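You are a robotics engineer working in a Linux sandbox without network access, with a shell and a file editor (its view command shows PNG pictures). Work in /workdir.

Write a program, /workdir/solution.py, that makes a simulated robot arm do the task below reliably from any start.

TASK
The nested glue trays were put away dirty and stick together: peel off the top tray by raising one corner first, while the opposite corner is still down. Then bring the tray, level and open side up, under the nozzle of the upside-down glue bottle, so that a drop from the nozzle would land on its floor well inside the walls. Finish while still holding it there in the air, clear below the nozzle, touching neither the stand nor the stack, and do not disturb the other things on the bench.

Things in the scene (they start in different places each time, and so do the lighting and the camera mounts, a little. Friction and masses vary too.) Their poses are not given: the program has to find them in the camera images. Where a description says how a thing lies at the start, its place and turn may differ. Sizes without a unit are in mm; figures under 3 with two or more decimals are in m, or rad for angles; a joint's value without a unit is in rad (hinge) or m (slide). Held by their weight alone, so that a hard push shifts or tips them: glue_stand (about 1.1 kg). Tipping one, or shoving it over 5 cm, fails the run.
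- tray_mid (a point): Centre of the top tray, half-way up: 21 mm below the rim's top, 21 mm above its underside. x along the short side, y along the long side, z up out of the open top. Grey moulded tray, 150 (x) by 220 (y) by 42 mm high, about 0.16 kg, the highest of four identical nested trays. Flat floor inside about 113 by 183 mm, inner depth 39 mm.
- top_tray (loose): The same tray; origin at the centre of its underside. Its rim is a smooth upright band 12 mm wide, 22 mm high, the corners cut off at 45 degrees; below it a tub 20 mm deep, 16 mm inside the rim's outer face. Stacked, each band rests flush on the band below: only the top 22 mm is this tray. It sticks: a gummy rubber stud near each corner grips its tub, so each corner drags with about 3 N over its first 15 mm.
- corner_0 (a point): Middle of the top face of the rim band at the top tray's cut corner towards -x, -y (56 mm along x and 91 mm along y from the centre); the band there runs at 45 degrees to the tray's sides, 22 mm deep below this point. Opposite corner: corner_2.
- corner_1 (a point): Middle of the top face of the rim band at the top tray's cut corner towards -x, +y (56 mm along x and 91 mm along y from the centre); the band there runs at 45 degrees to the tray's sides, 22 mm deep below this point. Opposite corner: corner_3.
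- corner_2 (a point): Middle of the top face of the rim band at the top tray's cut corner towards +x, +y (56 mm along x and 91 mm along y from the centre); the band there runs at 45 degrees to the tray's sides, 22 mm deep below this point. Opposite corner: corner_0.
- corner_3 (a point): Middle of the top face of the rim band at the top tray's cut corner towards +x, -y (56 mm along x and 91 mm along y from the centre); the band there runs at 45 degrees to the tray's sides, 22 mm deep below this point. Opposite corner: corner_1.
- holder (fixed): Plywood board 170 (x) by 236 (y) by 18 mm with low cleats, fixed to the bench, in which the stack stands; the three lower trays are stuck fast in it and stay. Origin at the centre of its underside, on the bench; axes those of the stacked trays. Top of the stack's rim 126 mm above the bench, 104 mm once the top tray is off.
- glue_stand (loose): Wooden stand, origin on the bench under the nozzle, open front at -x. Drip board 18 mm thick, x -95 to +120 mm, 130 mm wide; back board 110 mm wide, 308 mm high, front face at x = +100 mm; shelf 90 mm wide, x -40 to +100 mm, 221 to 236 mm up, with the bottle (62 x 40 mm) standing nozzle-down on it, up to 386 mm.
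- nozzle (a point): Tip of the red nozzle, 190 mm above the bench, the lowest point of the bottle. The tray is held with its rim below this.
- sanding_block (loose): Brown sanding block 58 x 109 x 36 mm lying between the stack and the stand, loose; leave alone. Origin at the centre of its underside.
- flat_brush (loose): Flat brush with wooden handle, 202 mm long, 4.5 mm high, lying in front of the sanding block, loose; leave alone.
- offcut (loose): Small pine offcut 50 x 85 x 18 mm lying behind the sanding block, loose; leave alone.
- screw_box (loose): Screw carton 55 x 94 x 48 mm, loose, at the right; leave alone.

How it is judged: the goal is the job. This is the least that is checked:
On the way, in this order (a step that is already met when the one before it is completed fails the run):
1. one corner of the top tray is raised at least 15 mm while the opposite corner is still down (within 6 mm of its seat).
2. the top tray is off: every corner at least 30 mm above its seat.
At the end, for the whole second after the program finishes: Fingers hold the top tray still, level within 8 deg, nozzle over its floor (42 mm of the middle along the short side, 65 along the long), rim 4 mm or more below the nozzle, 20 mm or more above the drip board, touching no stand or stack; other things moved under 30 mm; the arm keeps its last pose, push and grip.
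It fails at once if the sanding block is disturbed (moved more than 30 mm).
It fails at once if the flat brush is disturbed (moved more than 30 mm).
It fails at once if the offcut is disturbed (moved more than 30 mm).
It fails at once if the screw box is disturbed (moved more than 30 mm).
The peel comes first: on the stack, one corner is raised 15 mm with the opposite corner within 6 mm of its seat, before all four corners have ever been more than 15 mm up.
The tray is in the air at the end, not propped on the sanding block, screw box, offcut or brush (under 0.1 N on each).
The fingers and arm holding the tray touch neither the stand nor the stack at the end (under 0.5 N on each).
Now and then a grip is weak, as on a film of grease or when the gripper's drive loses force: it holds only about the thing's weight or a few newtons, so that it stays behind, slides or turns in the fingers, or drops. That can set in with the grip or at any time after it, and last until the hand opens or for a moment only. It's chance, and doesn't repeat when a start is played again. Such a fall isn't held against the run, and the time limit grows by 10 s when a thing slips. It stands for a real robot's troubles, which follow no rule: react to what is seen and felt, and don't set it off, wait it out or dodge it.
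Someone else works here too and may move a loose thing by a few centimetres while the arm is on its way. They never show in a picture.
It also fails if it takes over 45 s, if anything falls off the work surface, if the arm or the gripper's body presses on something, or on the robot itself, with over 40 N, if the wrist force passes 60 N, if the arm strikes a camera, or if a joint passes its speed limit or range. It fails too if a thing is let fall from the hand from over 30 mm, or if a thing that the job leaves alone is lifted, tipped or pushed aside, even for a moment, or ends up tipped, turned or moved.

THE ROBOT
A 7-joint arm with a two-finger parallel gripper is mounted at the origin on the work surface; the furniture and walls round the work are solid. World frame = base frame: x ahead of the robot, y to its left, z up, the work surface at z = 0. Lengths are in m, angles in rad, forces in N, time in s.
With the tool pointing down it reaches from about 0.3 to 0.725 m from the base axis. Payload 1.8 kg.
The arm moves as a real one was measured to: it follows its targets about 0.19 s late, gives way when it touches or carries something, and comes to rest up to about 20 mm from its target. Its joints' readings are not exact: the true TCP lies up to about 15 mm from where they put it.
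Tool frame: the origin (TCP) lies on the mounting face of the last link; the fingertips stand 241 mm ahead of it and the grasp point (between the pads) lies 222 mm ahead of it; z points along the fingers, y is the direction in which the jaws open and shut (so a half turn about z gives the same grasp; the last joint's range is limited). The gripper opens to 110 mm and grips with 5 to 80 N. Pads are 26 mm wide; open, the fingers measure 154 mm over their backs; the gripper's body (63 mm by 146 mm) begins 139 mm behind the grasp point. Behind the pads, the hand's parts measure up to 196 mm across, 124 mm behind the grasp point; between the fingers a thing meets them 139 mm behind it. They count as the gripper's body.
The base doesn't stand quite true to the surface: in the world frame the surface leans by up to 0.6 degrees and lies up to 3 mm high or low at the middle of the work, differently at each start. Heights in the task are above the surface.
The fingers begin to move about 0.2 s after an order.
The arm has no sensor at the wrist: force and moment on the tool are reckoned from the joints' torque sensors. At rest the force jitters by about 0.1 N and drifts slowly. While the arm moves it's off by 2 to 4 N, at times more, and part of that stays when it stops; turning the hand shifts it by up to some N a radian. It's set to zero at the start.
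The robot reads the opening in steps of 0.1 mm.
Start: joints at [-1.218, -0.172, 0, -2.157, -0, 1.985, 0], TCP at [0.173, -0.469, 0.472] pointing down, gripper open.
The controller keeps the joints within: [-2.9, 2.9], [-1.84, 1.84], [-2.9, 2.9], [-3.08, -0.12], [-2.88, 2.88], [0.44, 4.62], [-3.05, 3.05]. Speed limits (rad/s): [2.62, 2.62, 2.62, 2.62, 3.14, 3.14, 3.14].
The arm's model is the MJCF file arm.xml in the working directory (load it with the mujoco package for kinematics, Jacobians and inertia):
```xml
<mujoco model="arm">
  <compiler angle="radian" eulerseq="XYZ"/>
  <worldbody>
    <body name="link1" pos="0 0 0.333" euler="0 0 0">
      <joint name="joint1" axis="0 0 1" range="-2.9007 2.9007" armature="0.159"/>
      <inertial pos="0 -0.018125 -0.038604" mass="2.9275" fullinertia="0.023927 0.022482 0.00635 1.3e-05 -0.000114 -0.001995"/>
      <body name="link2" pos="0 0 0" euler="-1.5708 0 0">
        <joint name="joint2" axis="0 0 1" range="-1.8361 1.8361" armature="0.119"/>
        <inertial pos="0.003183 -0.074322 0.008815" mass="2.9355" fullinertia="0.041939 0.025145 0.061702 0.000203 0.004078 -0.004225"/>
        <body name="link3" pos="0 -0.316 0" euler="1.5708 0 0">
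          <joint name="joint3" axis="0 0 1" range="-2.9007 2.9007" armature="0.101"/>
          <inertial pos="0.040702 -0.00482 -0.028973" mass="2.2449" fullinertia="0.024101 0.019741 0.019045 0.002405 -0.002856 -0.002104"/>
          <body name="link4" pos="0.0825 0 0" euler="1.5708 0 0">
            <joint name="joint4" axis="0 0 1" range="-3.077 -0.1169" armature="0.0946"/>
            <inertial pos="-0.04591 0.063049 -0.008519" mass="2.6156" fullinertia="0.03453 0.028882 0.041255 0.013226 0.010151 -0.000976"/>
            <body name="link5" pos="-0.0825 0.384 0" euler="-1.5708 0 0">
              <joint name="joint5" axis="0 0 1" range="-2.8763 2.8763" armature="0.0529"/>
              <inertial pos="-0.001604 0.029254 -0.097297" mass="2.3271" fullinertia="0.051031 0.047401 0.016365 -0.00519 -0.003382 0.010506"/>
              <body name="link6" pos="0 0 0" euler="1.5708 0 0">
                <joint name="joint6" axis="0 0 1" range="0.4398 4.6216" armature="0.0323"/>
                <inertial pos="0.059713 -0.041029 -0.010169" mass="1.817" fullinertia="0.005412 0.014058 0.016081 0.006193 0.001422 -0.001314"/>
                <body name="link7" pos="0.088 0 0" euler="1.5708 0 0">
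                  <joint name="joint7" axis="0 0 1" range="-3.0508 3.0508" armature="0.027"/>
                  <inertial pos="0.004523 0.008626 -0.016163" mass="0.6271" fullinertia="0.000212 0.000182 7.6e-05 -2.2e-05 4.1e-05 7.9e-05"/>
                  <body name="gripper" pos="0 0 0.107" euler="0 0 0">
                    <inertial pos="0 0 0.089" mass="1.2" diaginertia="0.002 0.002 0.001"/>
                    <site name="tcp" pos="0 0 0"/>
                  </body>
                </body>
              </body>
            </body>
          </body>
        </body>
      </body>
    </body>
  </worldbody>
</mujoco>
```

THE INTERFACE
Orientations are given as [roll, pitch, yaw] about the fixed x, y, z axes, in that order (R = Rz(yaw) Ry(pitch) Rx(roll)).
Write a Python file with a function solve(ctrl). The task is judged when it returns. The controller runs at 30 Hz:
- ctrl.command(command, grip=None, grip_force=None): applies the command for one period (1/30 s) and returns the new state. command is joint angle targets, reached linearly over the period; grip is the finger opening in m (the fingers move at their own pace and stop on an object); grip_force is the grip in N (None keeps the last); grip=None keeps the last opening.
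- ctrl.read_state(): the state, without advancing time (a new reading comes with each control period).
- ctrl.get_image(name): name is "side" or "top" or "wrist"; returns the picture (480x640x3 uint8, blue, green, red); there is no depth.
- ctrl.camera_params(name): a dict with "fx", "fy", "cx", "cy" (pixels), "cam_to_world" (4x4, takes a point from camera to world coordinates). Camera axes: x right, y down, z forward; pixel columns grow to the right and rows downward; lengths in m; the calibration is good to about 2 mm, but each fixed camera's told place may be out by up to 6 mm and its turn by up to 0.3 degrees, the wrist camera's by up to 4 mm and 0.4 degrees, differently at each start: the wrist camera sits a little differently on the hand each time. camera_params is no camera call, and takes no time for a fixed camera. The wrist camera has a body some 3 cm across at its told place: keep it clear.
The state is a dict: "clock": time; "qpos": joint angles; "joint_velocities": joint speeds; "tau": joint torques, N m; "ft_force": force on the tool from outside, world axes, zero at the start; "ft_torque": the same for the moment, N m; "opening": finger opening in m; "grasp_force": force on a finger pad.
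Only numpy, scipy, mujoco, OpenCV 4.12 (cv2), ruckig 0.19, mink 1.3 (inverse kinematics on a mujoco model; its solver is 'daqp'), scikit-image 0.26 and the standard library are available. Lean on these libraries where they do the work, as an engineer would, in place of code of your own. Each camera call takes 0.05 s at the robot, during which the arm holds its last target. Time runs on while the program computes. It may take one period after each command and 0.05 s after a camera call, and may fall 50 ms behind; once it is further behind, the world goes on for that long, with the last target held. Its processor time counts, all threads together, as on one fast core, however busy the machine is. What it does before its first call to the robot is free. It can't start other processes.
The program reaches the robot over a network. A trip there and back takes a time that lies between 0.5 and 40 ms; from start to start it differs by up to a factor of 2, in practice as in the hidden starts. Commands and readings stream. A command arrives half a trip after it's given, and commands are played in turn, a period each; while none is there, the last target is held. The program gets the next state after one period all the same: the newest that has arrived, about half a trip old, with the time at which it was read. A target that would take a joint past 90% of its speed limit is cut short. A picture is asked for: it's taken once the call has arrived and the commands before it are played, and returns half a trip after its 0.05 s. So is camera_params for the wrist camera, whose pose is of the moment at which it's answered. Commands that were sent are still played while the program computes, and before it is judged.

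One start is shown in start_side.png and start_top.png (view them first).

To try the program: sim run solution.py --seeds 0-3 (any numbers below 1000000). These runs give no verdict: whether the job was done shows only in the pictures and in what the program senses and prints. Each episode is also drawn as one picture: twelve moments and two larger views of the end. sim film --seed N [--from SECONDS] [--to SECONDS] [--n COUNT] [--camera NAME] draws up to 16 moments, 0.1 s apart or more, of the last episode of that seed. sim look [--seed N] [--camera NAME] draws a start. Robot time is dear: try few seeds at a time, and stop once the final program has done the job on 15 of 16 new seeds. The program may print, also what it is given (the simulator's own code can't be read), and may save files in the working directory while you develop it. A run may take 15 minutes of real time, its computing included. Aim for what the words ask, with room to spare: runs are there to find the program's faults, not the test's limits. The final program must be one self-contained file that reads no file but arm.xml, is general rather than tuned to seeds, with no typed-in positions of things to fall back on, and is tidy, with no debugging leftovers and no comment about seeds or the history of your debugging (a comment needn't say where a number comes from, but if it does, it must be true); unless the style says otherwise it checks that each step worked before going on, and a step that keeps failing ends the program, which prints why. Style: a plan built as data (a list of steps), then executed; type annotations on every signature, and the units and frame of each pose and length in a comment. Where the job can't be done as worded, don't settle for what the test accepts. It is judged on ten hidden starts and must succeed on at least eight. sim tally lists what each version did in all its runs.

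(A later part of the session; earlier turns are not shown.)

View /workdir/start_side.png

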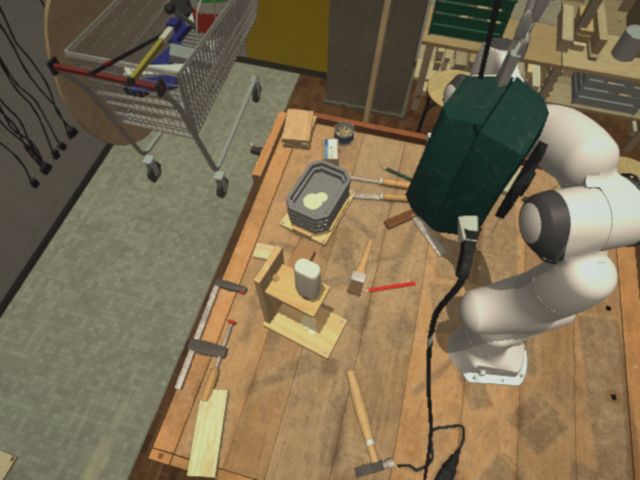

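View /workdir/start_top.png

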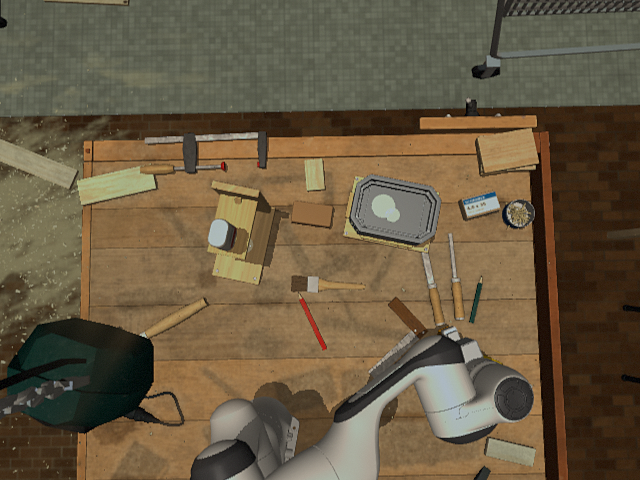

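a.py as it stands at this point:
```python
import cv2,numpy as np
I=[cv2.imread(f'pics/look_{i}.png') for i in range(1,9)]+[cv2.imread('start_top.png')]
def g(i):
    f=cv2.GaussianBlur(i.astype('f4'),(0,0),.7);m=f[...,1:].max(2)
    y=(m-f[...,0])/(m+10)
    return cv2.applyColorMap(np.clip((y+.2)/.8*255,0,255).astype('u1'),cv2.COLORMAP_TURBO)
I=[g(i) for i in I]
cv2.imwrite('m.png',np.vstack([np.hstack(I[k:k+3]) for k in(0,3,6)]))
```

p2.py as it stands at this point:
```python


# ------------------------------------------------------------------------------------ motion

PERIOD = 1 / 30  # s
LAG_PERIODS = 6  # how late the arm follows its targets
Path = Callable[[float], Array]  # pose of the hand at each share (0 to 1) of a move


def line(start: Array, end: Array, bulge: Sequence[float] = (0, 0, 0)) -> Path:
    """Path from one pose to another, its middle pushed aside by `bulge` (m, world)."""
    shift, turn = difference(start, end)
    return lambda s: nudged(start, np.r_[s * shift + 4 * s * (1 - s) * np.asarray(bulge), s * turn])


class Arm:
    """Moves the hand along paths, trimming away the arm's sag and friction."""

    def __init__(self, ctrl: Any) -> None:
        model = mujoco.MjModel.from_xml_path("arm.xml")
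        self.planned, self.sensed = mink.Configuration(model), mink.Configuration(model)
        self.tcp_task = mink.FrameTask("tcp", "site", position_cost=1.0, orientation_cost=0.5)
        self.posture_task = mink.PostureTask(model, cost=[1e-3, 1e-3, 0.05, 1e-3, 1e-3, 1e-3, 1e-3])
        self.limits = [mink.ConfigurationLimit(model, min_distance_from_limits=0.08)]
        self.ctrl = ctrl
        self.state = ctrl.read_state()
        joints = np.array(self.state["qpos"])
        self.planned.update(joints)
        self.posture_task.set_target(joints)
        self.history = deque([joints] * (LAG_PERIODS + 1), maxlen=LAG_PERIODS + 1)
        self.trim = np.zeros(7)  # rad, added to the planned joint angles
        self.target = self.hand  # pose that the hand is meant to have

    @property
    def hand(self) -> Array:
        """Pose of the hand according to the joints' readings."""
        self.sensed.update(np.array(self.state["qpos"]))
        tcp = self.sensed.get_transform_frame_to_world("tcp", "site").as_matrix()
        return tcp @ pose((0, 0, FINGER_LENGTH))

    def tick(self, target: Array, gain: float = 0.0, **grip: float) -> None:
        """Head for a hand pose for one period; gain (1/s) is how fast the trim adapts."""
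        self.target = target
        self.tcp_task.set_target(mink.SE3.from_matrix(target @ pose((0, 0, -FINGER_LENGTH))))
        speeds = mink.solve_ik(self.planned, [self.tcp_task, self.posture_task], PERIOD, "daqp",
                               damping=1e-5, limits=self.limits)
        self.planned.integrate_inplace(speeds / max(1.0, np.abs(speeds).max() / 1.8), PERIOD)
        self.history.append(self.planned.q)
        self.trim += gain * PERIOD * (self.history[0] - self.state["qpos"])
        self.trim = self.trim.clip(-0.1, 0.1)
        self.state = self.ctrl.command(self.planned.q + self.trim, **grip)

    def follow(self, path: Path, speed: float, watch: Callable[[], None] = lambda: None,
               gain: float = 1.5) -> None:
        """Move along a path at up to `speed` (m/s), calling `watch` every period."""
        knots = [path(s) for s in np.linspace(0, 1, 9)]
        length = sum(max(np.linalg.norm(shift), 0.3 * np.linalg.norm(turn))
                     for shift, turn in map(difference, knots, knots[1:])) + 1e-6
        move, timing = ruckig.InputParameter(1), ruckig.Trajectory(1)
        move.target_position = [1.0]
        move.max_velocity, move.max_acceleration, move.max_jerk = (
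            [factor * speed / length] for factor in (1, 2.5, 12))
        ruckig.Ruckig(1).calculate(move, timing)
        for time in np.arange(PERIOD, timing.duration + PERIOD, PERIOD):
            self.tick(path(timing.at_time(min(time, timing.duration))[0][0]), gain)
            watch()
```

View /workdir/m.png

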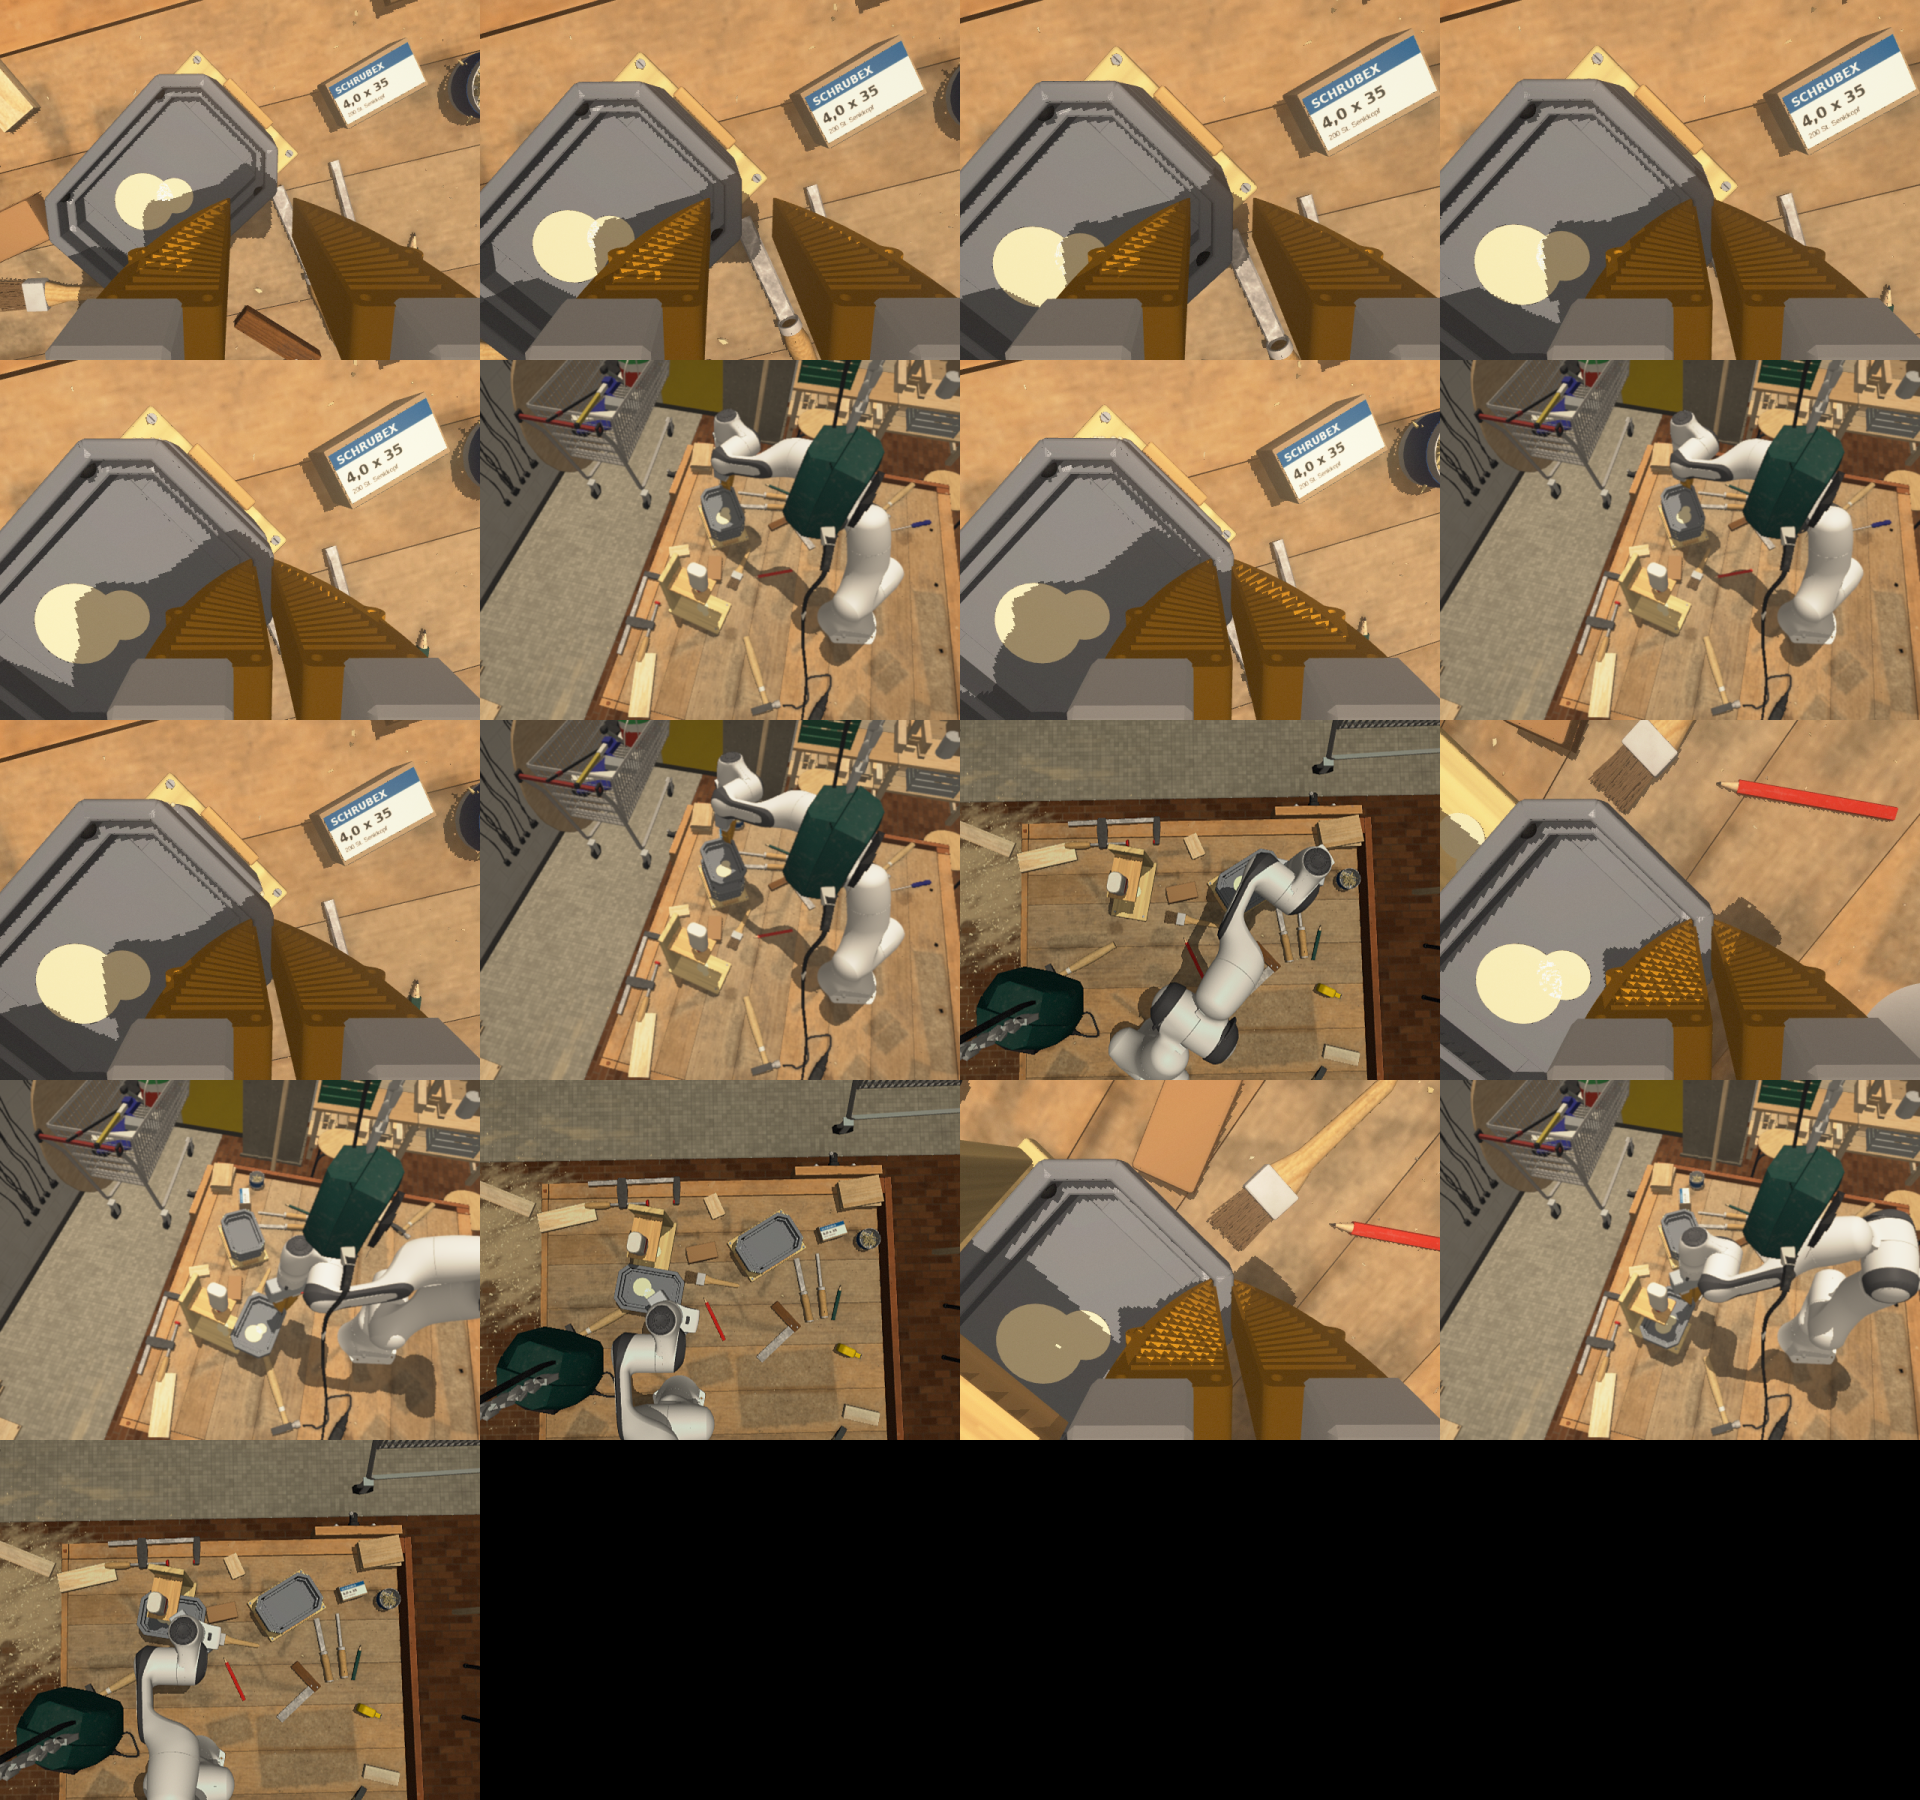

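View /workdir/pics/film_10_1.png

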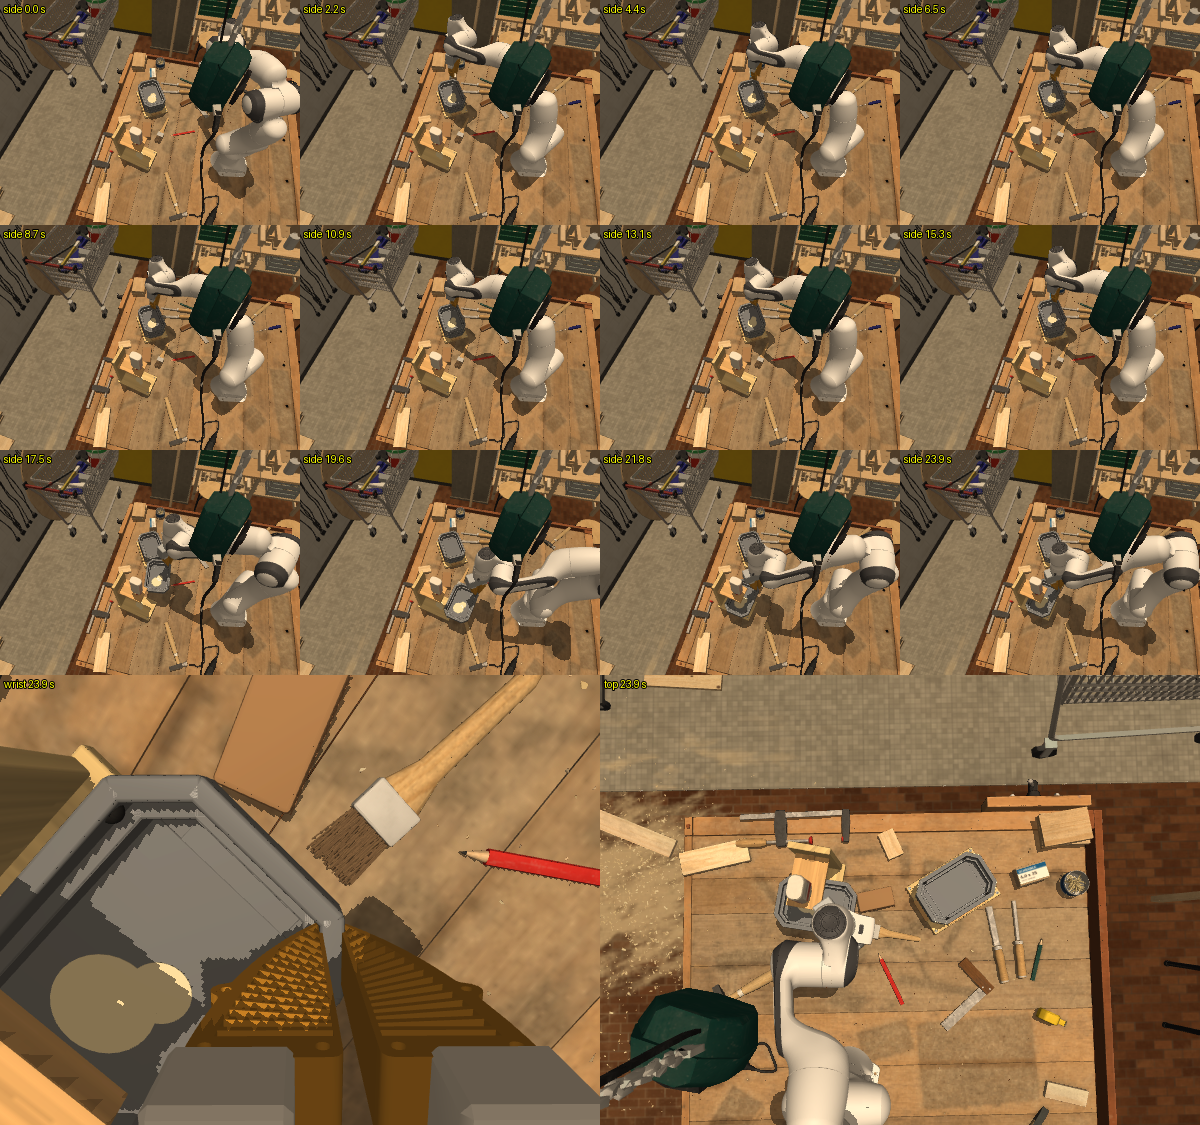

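```bash
cd /workdir; cat > idn.py <<'E'
import pickle,sys,numpy as np,mujoco
from scipy.optimize import least_squares
np.set_printoptions(precision=4,suppress=True,linewidth=200)
d=pickle.load(open('data/r1.pkl','rb'))
C=np.array([l[0] for l in d['log']]);Q=np.array([l[1]['qpos'] for l in d['log']]);V=np.array([l[1]['joint_velocities'] for l in d['log']])
for dl in(0,1,2,3):
  print('delay',dl)
  E=np.roll(C,dl,0)-Q
  for j in range(7):
    k=(abs(V[:,j])>.012);k[:5]=0
    A=np.c_[V[k,j],np.sign(V[k,j]),np.ones(k.sum())];x=np.linalg.lstsq(A,E[k,j])[0];print(j,k.sum(),x,np.std(A@x-E[k,j]).round(4))
m=mujoco.MjModel.from_xml_path('arm.xml');D=mujoco.MjData(m);J=[];M=[]
for q in Q:
    D.qpos[:]=q;mujoco.mj_forward(m,D);j=np.zeros((6,7));mujoco.mj_jacSite(m,D,j[:3],j[3:],0);J.append(j)
    mm=np.zeros((7,7))
    for i in range(7): mujoco.mj_mulM(m,D,mm[i],np.eye(7)[i])
    M.append(mm)
J=np.array(J);M=np.array(M);Acc=np.gradient(V,axis=0)*30
k=abs(V)>.012;k[:5]=0
for dl in(1,2,3):
  E=np.roll(C,dl,0)-Q
  def res(p):
    JJ=lambda a,b:np.einsum('nij,i,nik->njk',J,np.r_[[a]*3,[b]*3],J)
    K=np.diag([40,30,50,25,35,25,10.])+JJ(*p[:2]);B=np.diag(p[4:11])+JJ(*p[2:4])
    t=(B@V[...,None]+M@Acc[...,None])[...,0]+p[11:18]*np.sign(V)+p[18:25]
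    return ((K@E[...,None])[...,0]-t)[k]/np.sqrt(np.einsum('nii->ni',K))[k]
  r=least_squares(res,np.r_[400,15,37,2,4,6,5,5,3,2,1,[.5]*7,[0]*7],loss='soft_l1',f_scale=.02);print(dl,r.cost,r.x)
E
python idn.py
python -c "
import cv2,pickle,numpy as np
d=pickle.load(open('data/r1.pkl','rb'));I=d['ims']
s=[i[1] for i in I if i[0]=='side'][-1];t=[i[1] for i in I if i[0]=='top'][1]
cv2.imwrite('m.png',cv2.resize(np.hstack([s[70:370,230:580],t[150:450,:350]]),None,fx=2.5,fy=2.5,interpolation=cv2.INTER_CUBIC))"
```

View /workdir/m.png

```text
delay 0
0 223 [0.1883 0.0134 0.0043] 0.0118
1 379 [ 0.2743  0.0197 -0.0151] 0.0206
2 86 [-0.1257  0.0156 -0.0059] 0.0083
3 405 [0.2695 0.0242 0.0087] 0.0243
4 167 [0.2227 0.0178 0.0004] 0.005
5 260 [ 0.2509  0.019  -0.0053] 0.0146
6 261 [ 0.2046  0.0202 -0.0061] 0.0114
delay 1
0 223 [0.1598 0.0129 0.0039] 0.0092
1 379 [ 0.2461  0.019  -0.015 ] 0.0165
2 86 [-0.1219  0.0155 -0.0059] 0.008
3 405 [0.2404 0.0237 0.0086] 0.0197
4 167 [0.1961 0.0176 0.0003] 0.0034
5 260 [ 0.2246  0.0188 -0.0052] 0.0127
6 261 [ 0.1731  0.0202 -0.0063] 0.0084
delay 2
0 223 [0.13   0.0125 0.0036] 0.0074
1 379 [ 0.2169  0.0183 -0.015 ] 0.0131
2 86 [-0.1199  0.0154 -0.0059] 0.0077
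3 405 [0.2102 0.0233 0.0084] 0.016
4 167 [0.1668 0.0174 0.0003] 0.0022
5 260 [ 0.1963  0.0186 -0.0052] 0.0113
6 261 [ 0.1409  0.0202 -0.0065] 0.0063
delay 3
0 223 [0.0991 0.0121 0.0034] 0.0064
1 379 [ 0.1867  0.0178 -0.0149] 0.0105
2 86 [-0.1194  0.0153 -0.0059] 0.0075
3 405 [0.179  0.023  0.0083] 0.0135
4 167 [0.1351 0.0172 0.0002] 0.0019
5 260 [ 0.1661  0.0184 -0.0052] 0.0104
6 261 [ 0.1081  0.0203 -0.0066] 0.0054
1 0.5476141371514188 [201.384    6.6913  24.0494   1.4503   8.1359   7.9078   3.7182   6.845    5.9987   4.5948   1.6589   0.7397   1.0151   0.7413   0.8337   0.7559   0.4963   0.2605   0.1205  -1.4908  -0.0915   1.3632
   0.0397   0.206   -0.0388]
2 0.46521637429815293 [256.1433   8.0848  27.5934   1.3622   6.5156   7.1787   1.8296   6.0145   4.8925   3.7206   1.4149   0.7116   1.0725   0.789    0.8411   0.7888   0.5296   0.2742   0.0521  -1.7847  -0.1762   1.5829
   0.0395   0.2701  -0.0485]
3 0.5087216608153372 [290.6288   9.7284  25.014    1.2351   5.0733   6.3656  -0.8753   5.2919   3.7783   2.8507   1.1737   0.6666   1.1      0.8369   0.8349   0.8253   0.5573   0.2912  -0.0147  -1.9904  -0.258    1.7834
   0.0478   0.3141  -0.0627]
```

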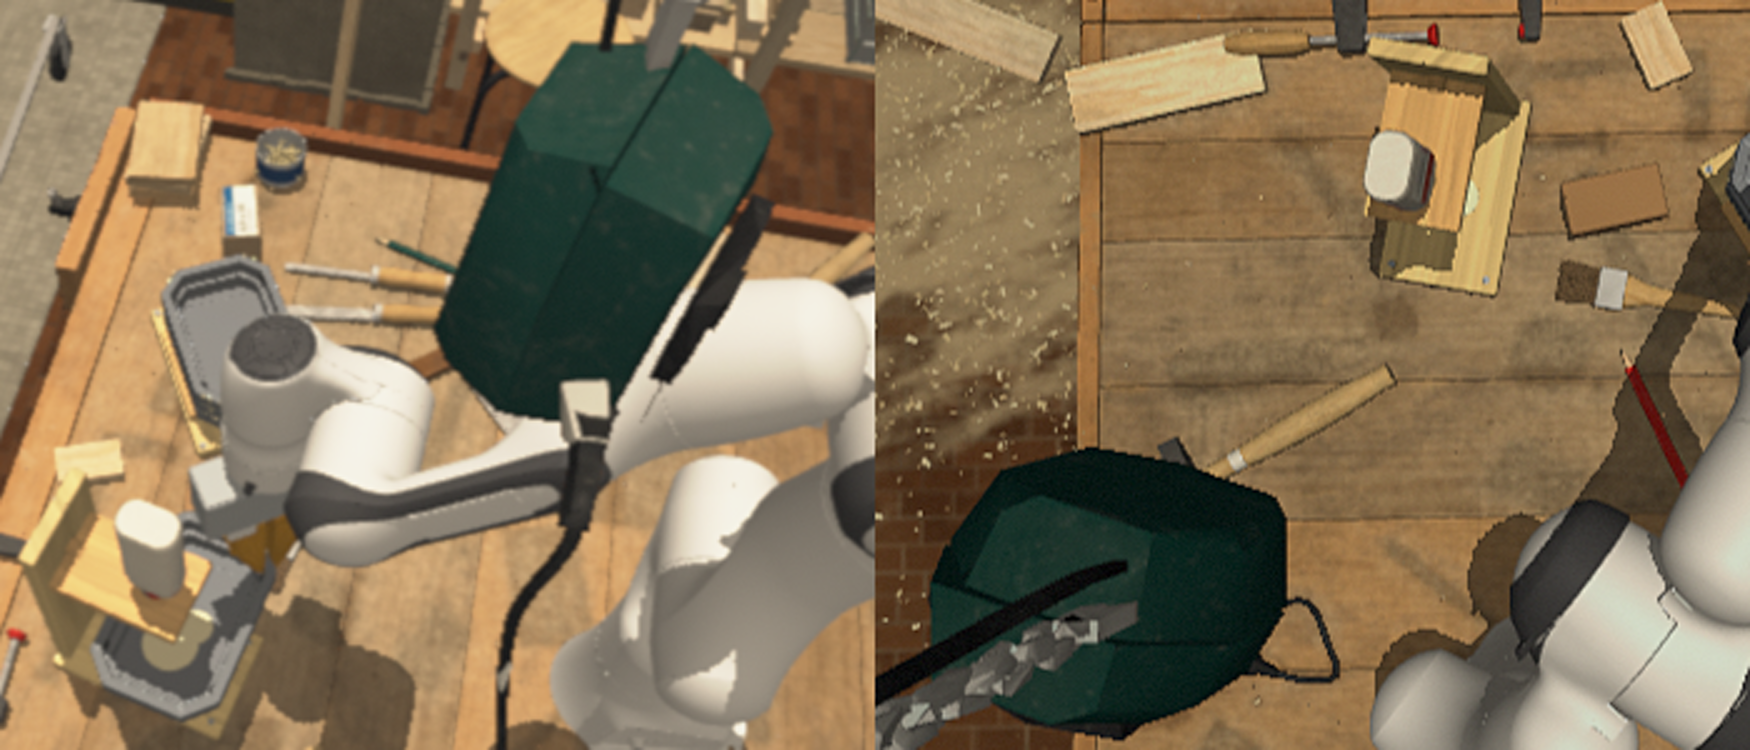

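```bash
cd /workdir; cat > p2.py <<'E'


# ------------------------------------------------------------------------------------ motion

PERIOD = 1 / 30  # s
DELAY = 2  # periods from a command to its first effect on the readings
# The arm's response, fitted to recorded motion: springs and dampers at the joints and at the TCP.
JOINT_STIFFNESS = np.diag([40.0, 30, 50, 25, 35, 25, 10])  # N m/rad
JOINT_DAMPING = np.diag([6.0, 7, 3, 6, 4.8, 3.6, 1.4])  # N m s/rad
TCP_STIFFNESS = np.diag([260.0] * 3 + [8.0] * 3)  # N/m, N m/rad
TCP_DAMPING = np.diag([27.0] * 3 + [1.3] * 3)  # N s/m, N m s/rad
JOINT_FRICTION = np.array([0.6, 0.9, 0.0, 0.7, 0.65, 0.45, 0.23])  # N m; joint 3 is kept still

Path = Callable[[float], Array]  # pose of the hand at each share (0 to 1) of a move


def line(start: Array, end: Array, bulge: Sequence[float] = (0, 0, 0)) -> Path:
    """Path from one pose to another, its middle pushed aside by `bulge` (m, world)."""
    shift, turn = difference(start, end)
    return lambda s: nudged(start, np.r_[s * shift + 4 * s * (1 - s) * np.asarray(bulge), s * turn])


class Arm:
    """Moves the hand along paths, making up for the arm's lag, friction and sag."""

    def __init__(self, ctrl: Any) -> None:
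        model = mujoco.MjModel.from_xml_path("arm.xml")
        self.planned, self.sensed = mink.Configuration(model), mink.Configuration(model)
        self.tcp_task = mink.FrameTask("tcp", "site", position_cost=1.0, orientation_cost=0.5)
        self.posture_task = mink.PostureTask(model, cost=[0, 0, 0.1, 0, 0, 0, 0])
        self.limits = [mink.ConfigurationLimit(model, min_distance_from_limits=0.1)]
        self.ctrl = ctrl
        self.state = ctrl.read_state()
        joints = np.array(self.state["qpos"])
        self.planned.update(joints)
        self.posture_task.set_target(joints)
        self.history = deque([joints] * (DELAY + 1), maxlen=DELAY + 1)
        self.trim = np.zeros(7)  # rad, the integrated tracking error
        self.target = self.hand  # pose that the hand is meant to have

    @property
    def hand(self) -> Array:
        """Pose of the hand according to the joints' readings."""
        self.sensed.update(np.array(self.state["qpos"]))
        tcp = self.sensed.get_transform_frame_to_world("tcp", "site").as_matrix()
        return tcp @ pose((0, 0, FINGER_LENGTH))

    def tick(self, target: Array, gain: float = 4.0, **grip: float) -> None:
        """Head for a hand pose for one period; gain (1/s) is how fast the trim adapts."""
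        self.target = target
        self.tcp_task.set_target(mink.SE3.from_matrix(target @ pose((0, 0, -FINGER_LENGTH))))
        speeds = mink.solve_ik(self.planned, [self.tcp_task, self.posture_task], PERIOD, "daqp",
                               damping=1e-5, limits=self.limits)
        speeds /= max(1.0, np.abs(speeds).max() / 1.6)
        self.planned.integrate_inplace(speeds, PERIOD)
        self.history.append(self.planned.q)
        jacobian = self.planned.get_frame_jacobian("tcp", "site")
        drag = ((JOINT_DAMPING + jacobian.T @ TCP_DAMPING @ jacobian) @ speeds
                + JOINT_FRICTION * np.tanh(speeds / 0.01))
        lead = np.linalg.solve(JOINT_STIFFNESS + jacobian.T @ TCP_STIFFNESS @ jacobian, drag)
        error = self.history[0] - self.state["qpos"]
        self.trim = np.clip(self.trim + gain * PERIOD * error.clip(-0.01, 0.01), -0.08, 0.08)
        self.state = self.ctrl.command(self.planned.q + lead + KP * error + self.trim, **grip)

    def follow(self, path: Path, speed: float, watch: Callable[[], None] = lambda: None) -> None:
        """Move along a path at up to `speed` (m/s), calling `watch` every period."""
        knots = [path(s) for s in np.linspace(0, 1, 9)]
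        length = sum(max(np.linalg.norm(shift), 0.3 * np.linalg.norm(turn))
                     for shift, turn in map(difference, knots, knots[1:])) + 1e-6
        move, timing = ruckig.InputParameter(1), ruckig.Trajectory(1)
        move.target_position = [1.0]
        move.max_velocity, move.max_acceleration, move.max_jerk = (
            [factor * speed / length] for factor in (1, 2, 8))
        ruckig.Ruckig(1).calculate(move, timing)
        for time in np.arange(PERIOD, timing.duration + PERIOD, PERIOD):
            self.tick(path(timing.at_time(min(time, timing.duration))[0][0]),KI)
            watch()
E
cat > t3.py <<'E'
exec(open('p1.py').read()+open('p2.py').read())
np.set_printoptions(precision=1,suppress=True,linewidth=200)
class Fake:
    def __init__(s,dl,fs):
        s.m=mujoco.MjModel.from_xml_path('arm.xml');s.m.opt.gravity[:]=0;s.m.opt.timestep=1/900;s.m.dof_frictionloss[:]=fs*np.array([.71,1.07,.79,.84,.79,.53,.27]);s.m.dof_solimp[:,:2]=.99
        s.d=mujoco.MjData(s.m);s.d.qpos[:]=[-1.218,-.172,0,-2.157,0,1.985,0];s.c=[s.d.qpos.copy()]*dl;mujoco.mj_forward(s.m,s.d)
    def read_state(s): return dict(qpos=s.d.qpos.copy())
    def command(s,q):
        s.c+=list(np.linspace(s.c[-1],q,31)[1:]);J=np.zeros((6,7));mujoco.mj_jacSite(s.m,s.d,J[:3],J[3:],0)
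        K=JOINT_STIFFNESS+J.T@TCP_STIFFNESS@J;B=JOINT_DAMPING+J.T@TCP_DAMPING@J
        for i in range(30):
            s.d.qfrc_applied[:]=K@(s.c.pop(0)-s.d.qpos)-B@s.d.qvel+[0,1,0,-1,0,-.2,0];mujoco.mj_step(s.m,s.d)
        return s.read_state()
for KP,KI in((0,2),(.5,3),(.5,5),(1,4),(1,7),(1.5,6)):
  for dl,fs in((50,.8),(65,1),(90,1.25)):
    a=Arm(Fake(dl,fs));o=[]
    for T,v in((upright((.45,0,.23),-.8),.35),(upright((.42,-.05,.11),-.8),.1),(upright((.55,-.35,.15),-.3),.25)):
        e=[];w=lambda:e.append(np.linalg.norm(a.target[:3,3]-a.hand[:3,3])*1e3)
        a.follow(line(a.target,T@pose(rotvec=(np.pi,0,0))),v,w);o.append(max(e));e=[]
        for i in range(31):a.tick(a.target,KI);w()
        o+=e[::10]
    print(KP,KI,dl,np.array(o))
import itertools
HB=np.array([((-.015,-.035,-.143),(.015,.035,0)),((-.032,-.073,-.241),(.032,.073,-.143)),((.03,-.04,-.26),(.1,.04,-.2)),((-.05,-.05,-.4),(.05,.05,-.241))])
HP=np.vstack([np.array(list(itertools.product(*np.linspace(a,b,7).T))) for a,b in HB])
TP=np.vstack([sample_edges(o,np.roll(o,1,0),.01)[0] for o in TRAY_HULL.reshape(3,8,3)])
G=upright((-.056,-.091,-.016),-np.pi/4)@pose(rotvec=(np.pi,0,0))
dist=lambda P:np.linalg.norm(np.maximum(0,np.maximum(STAND_BOXES[:,:1]-P,P-STAND_BOXES[:,1:])),axis=2).min()*1e3
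for ox,oy in((0,0),(5,15),(8,22),(12,20),(12,28),(15,30)):
    print(ox,oy,[(y,round(dist(apply(T@G,HP))),round(dist(apply(T,TP)))) for y in(-20,-10,0,10,20) for T in [upright((0,0,.15),np.radians(y))@pose((-ox/1e3,-oy/1e3,0))]])
E
OMP_NUM_THREADS=1 python t3.py
```

```text
0 2 50 [26.4 14.3  6.4  4.   2.9  6.9  4.9  2.7  2.5  1.3 22.  10.3  8.7  8.5  7.4]
0 2 65 [32.7 19.2 11.6  8.8  5.8  7.7  5.5  4.   3.7  3.5 27.3 14.7 13.  14.9 15.4]
0 2 90 [43.3 21.5 15.7 12.2  8.8 18.2  7.1  6.9  4.8  4.8 34.  16.8 11.6 10.6 12.2]
0.5 3 50 [21.7  8.3  2.4  2.1  1.2  6.4  3.1  1.8  1.3  0.4 17.1  6.3  6.5  2.4  1.1]
0.5 3 65 [26.7 12.5  5.   3.8  1.1  6.6  4.4  2.5  2.4  0.8 21.8  9.5  9.3  8.   7.1]
0.5 3 90 [35.5 17.8  9.7  8.2  4.4  9.1  7.2  4.2  4.6  3.3 29.5 12.9 12.3 11.6 12. ]
0.5 5 50 [20.5  6.6  5.3  1.9  2.2  7.5  2.4  3.8  2.3  2.2 17.6  6.5  6.9  5.2  3.9]
0.5 5 65 [25.3 11.3  3.1  2.6  1.5  8.7  4.1  4.4  2.   1.9 19.   8.6 10.8  4.9  3.6]
0.5 5 90 [33.9 19.2  8.4  5.4  1.9  8.3  7.   6.3  4.9  3.2 27.1 14.5 13.7 13.1 14.8]
1 4 50 [18.6  5.   2.2  1.9  1.4  6.3  1.5  1.2  1.2  0.5 14.6  4.7  2.6  1.8  1.4]
1 4 65 [22.7  7.8  1.4  2.1  0.7  5.8  1.6  1.5  1.3  1.1 18.4  7.   5.3  2.4  0.8]
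1 4 90 [30.5 12.6  4.4  4.7  1.3  8.3  3.9  3.1  2.   0.8 25.2 10.8 10.6  7.7 11.3]
1 7 50 [17.5  4.6  3.8  3.8  2.   7.3  1.9  0.7  0.7  0.5 13.8  3.9  4.2  3.4  1.8]
1 7 65 [21.5  6.4  4.2  4.5  1.   8.7  3.   1.2  1.3  0.9 16.7  7.5  3.3  3.2  1.3]
1 7 90 [29.1 11.5  3.4  5.   3.5 14.9  4.2  8.4  3.2  4.5 21.2 13.6 13.4  1.5  8.6]
1.5 6 50 [16.3  3.   3.7  1.7  0.9  6.4  0.8  0.8  0.2  0.1 11.9  3.7  2.   3.5  4. ]
1.5 6 65 [19.9  5.4  8.6  6.6  5.5 14.2 12.  10.8  5.9  1.5 56.8 20.9 12.3  5.3 20.6]
1.5 6 90 [ 30.7   8.2  16.6  15.5  29.  130.   22.   72.5 128.4 217.4 898.4 143.9 193.4 230.1 343.2]
0 0 [(-20, 0, 4), (-10, 0, 14), (0, 0, 25), (10, 1, 14), (20, 5, 4)]
5 15 [(-20, 10, 14), (-10, 8, 21), (0, 12, 30), (10, 17, 19), (20, 21, 7)]
8 22 [(-20, 16, 19), (-10, 16, 25), (0, 19, 33), (10, 24, 22), (20, 28, 8)]
12 20 [(-20, 17, 22), (-10, 17, 28), (0, 19, 37), (10, 23, 26), (20, 28, 12)]
12 28 [(-20, 23, 25), (-10, 23, 30), (0, 26, 37), (10, 31, 26), (20, 35, 12)]
15 30 [(-20, 26, 28), (-10, 26, 33), (0, 29, 40), (10, 33, 29), (20, 38, 15)]
```

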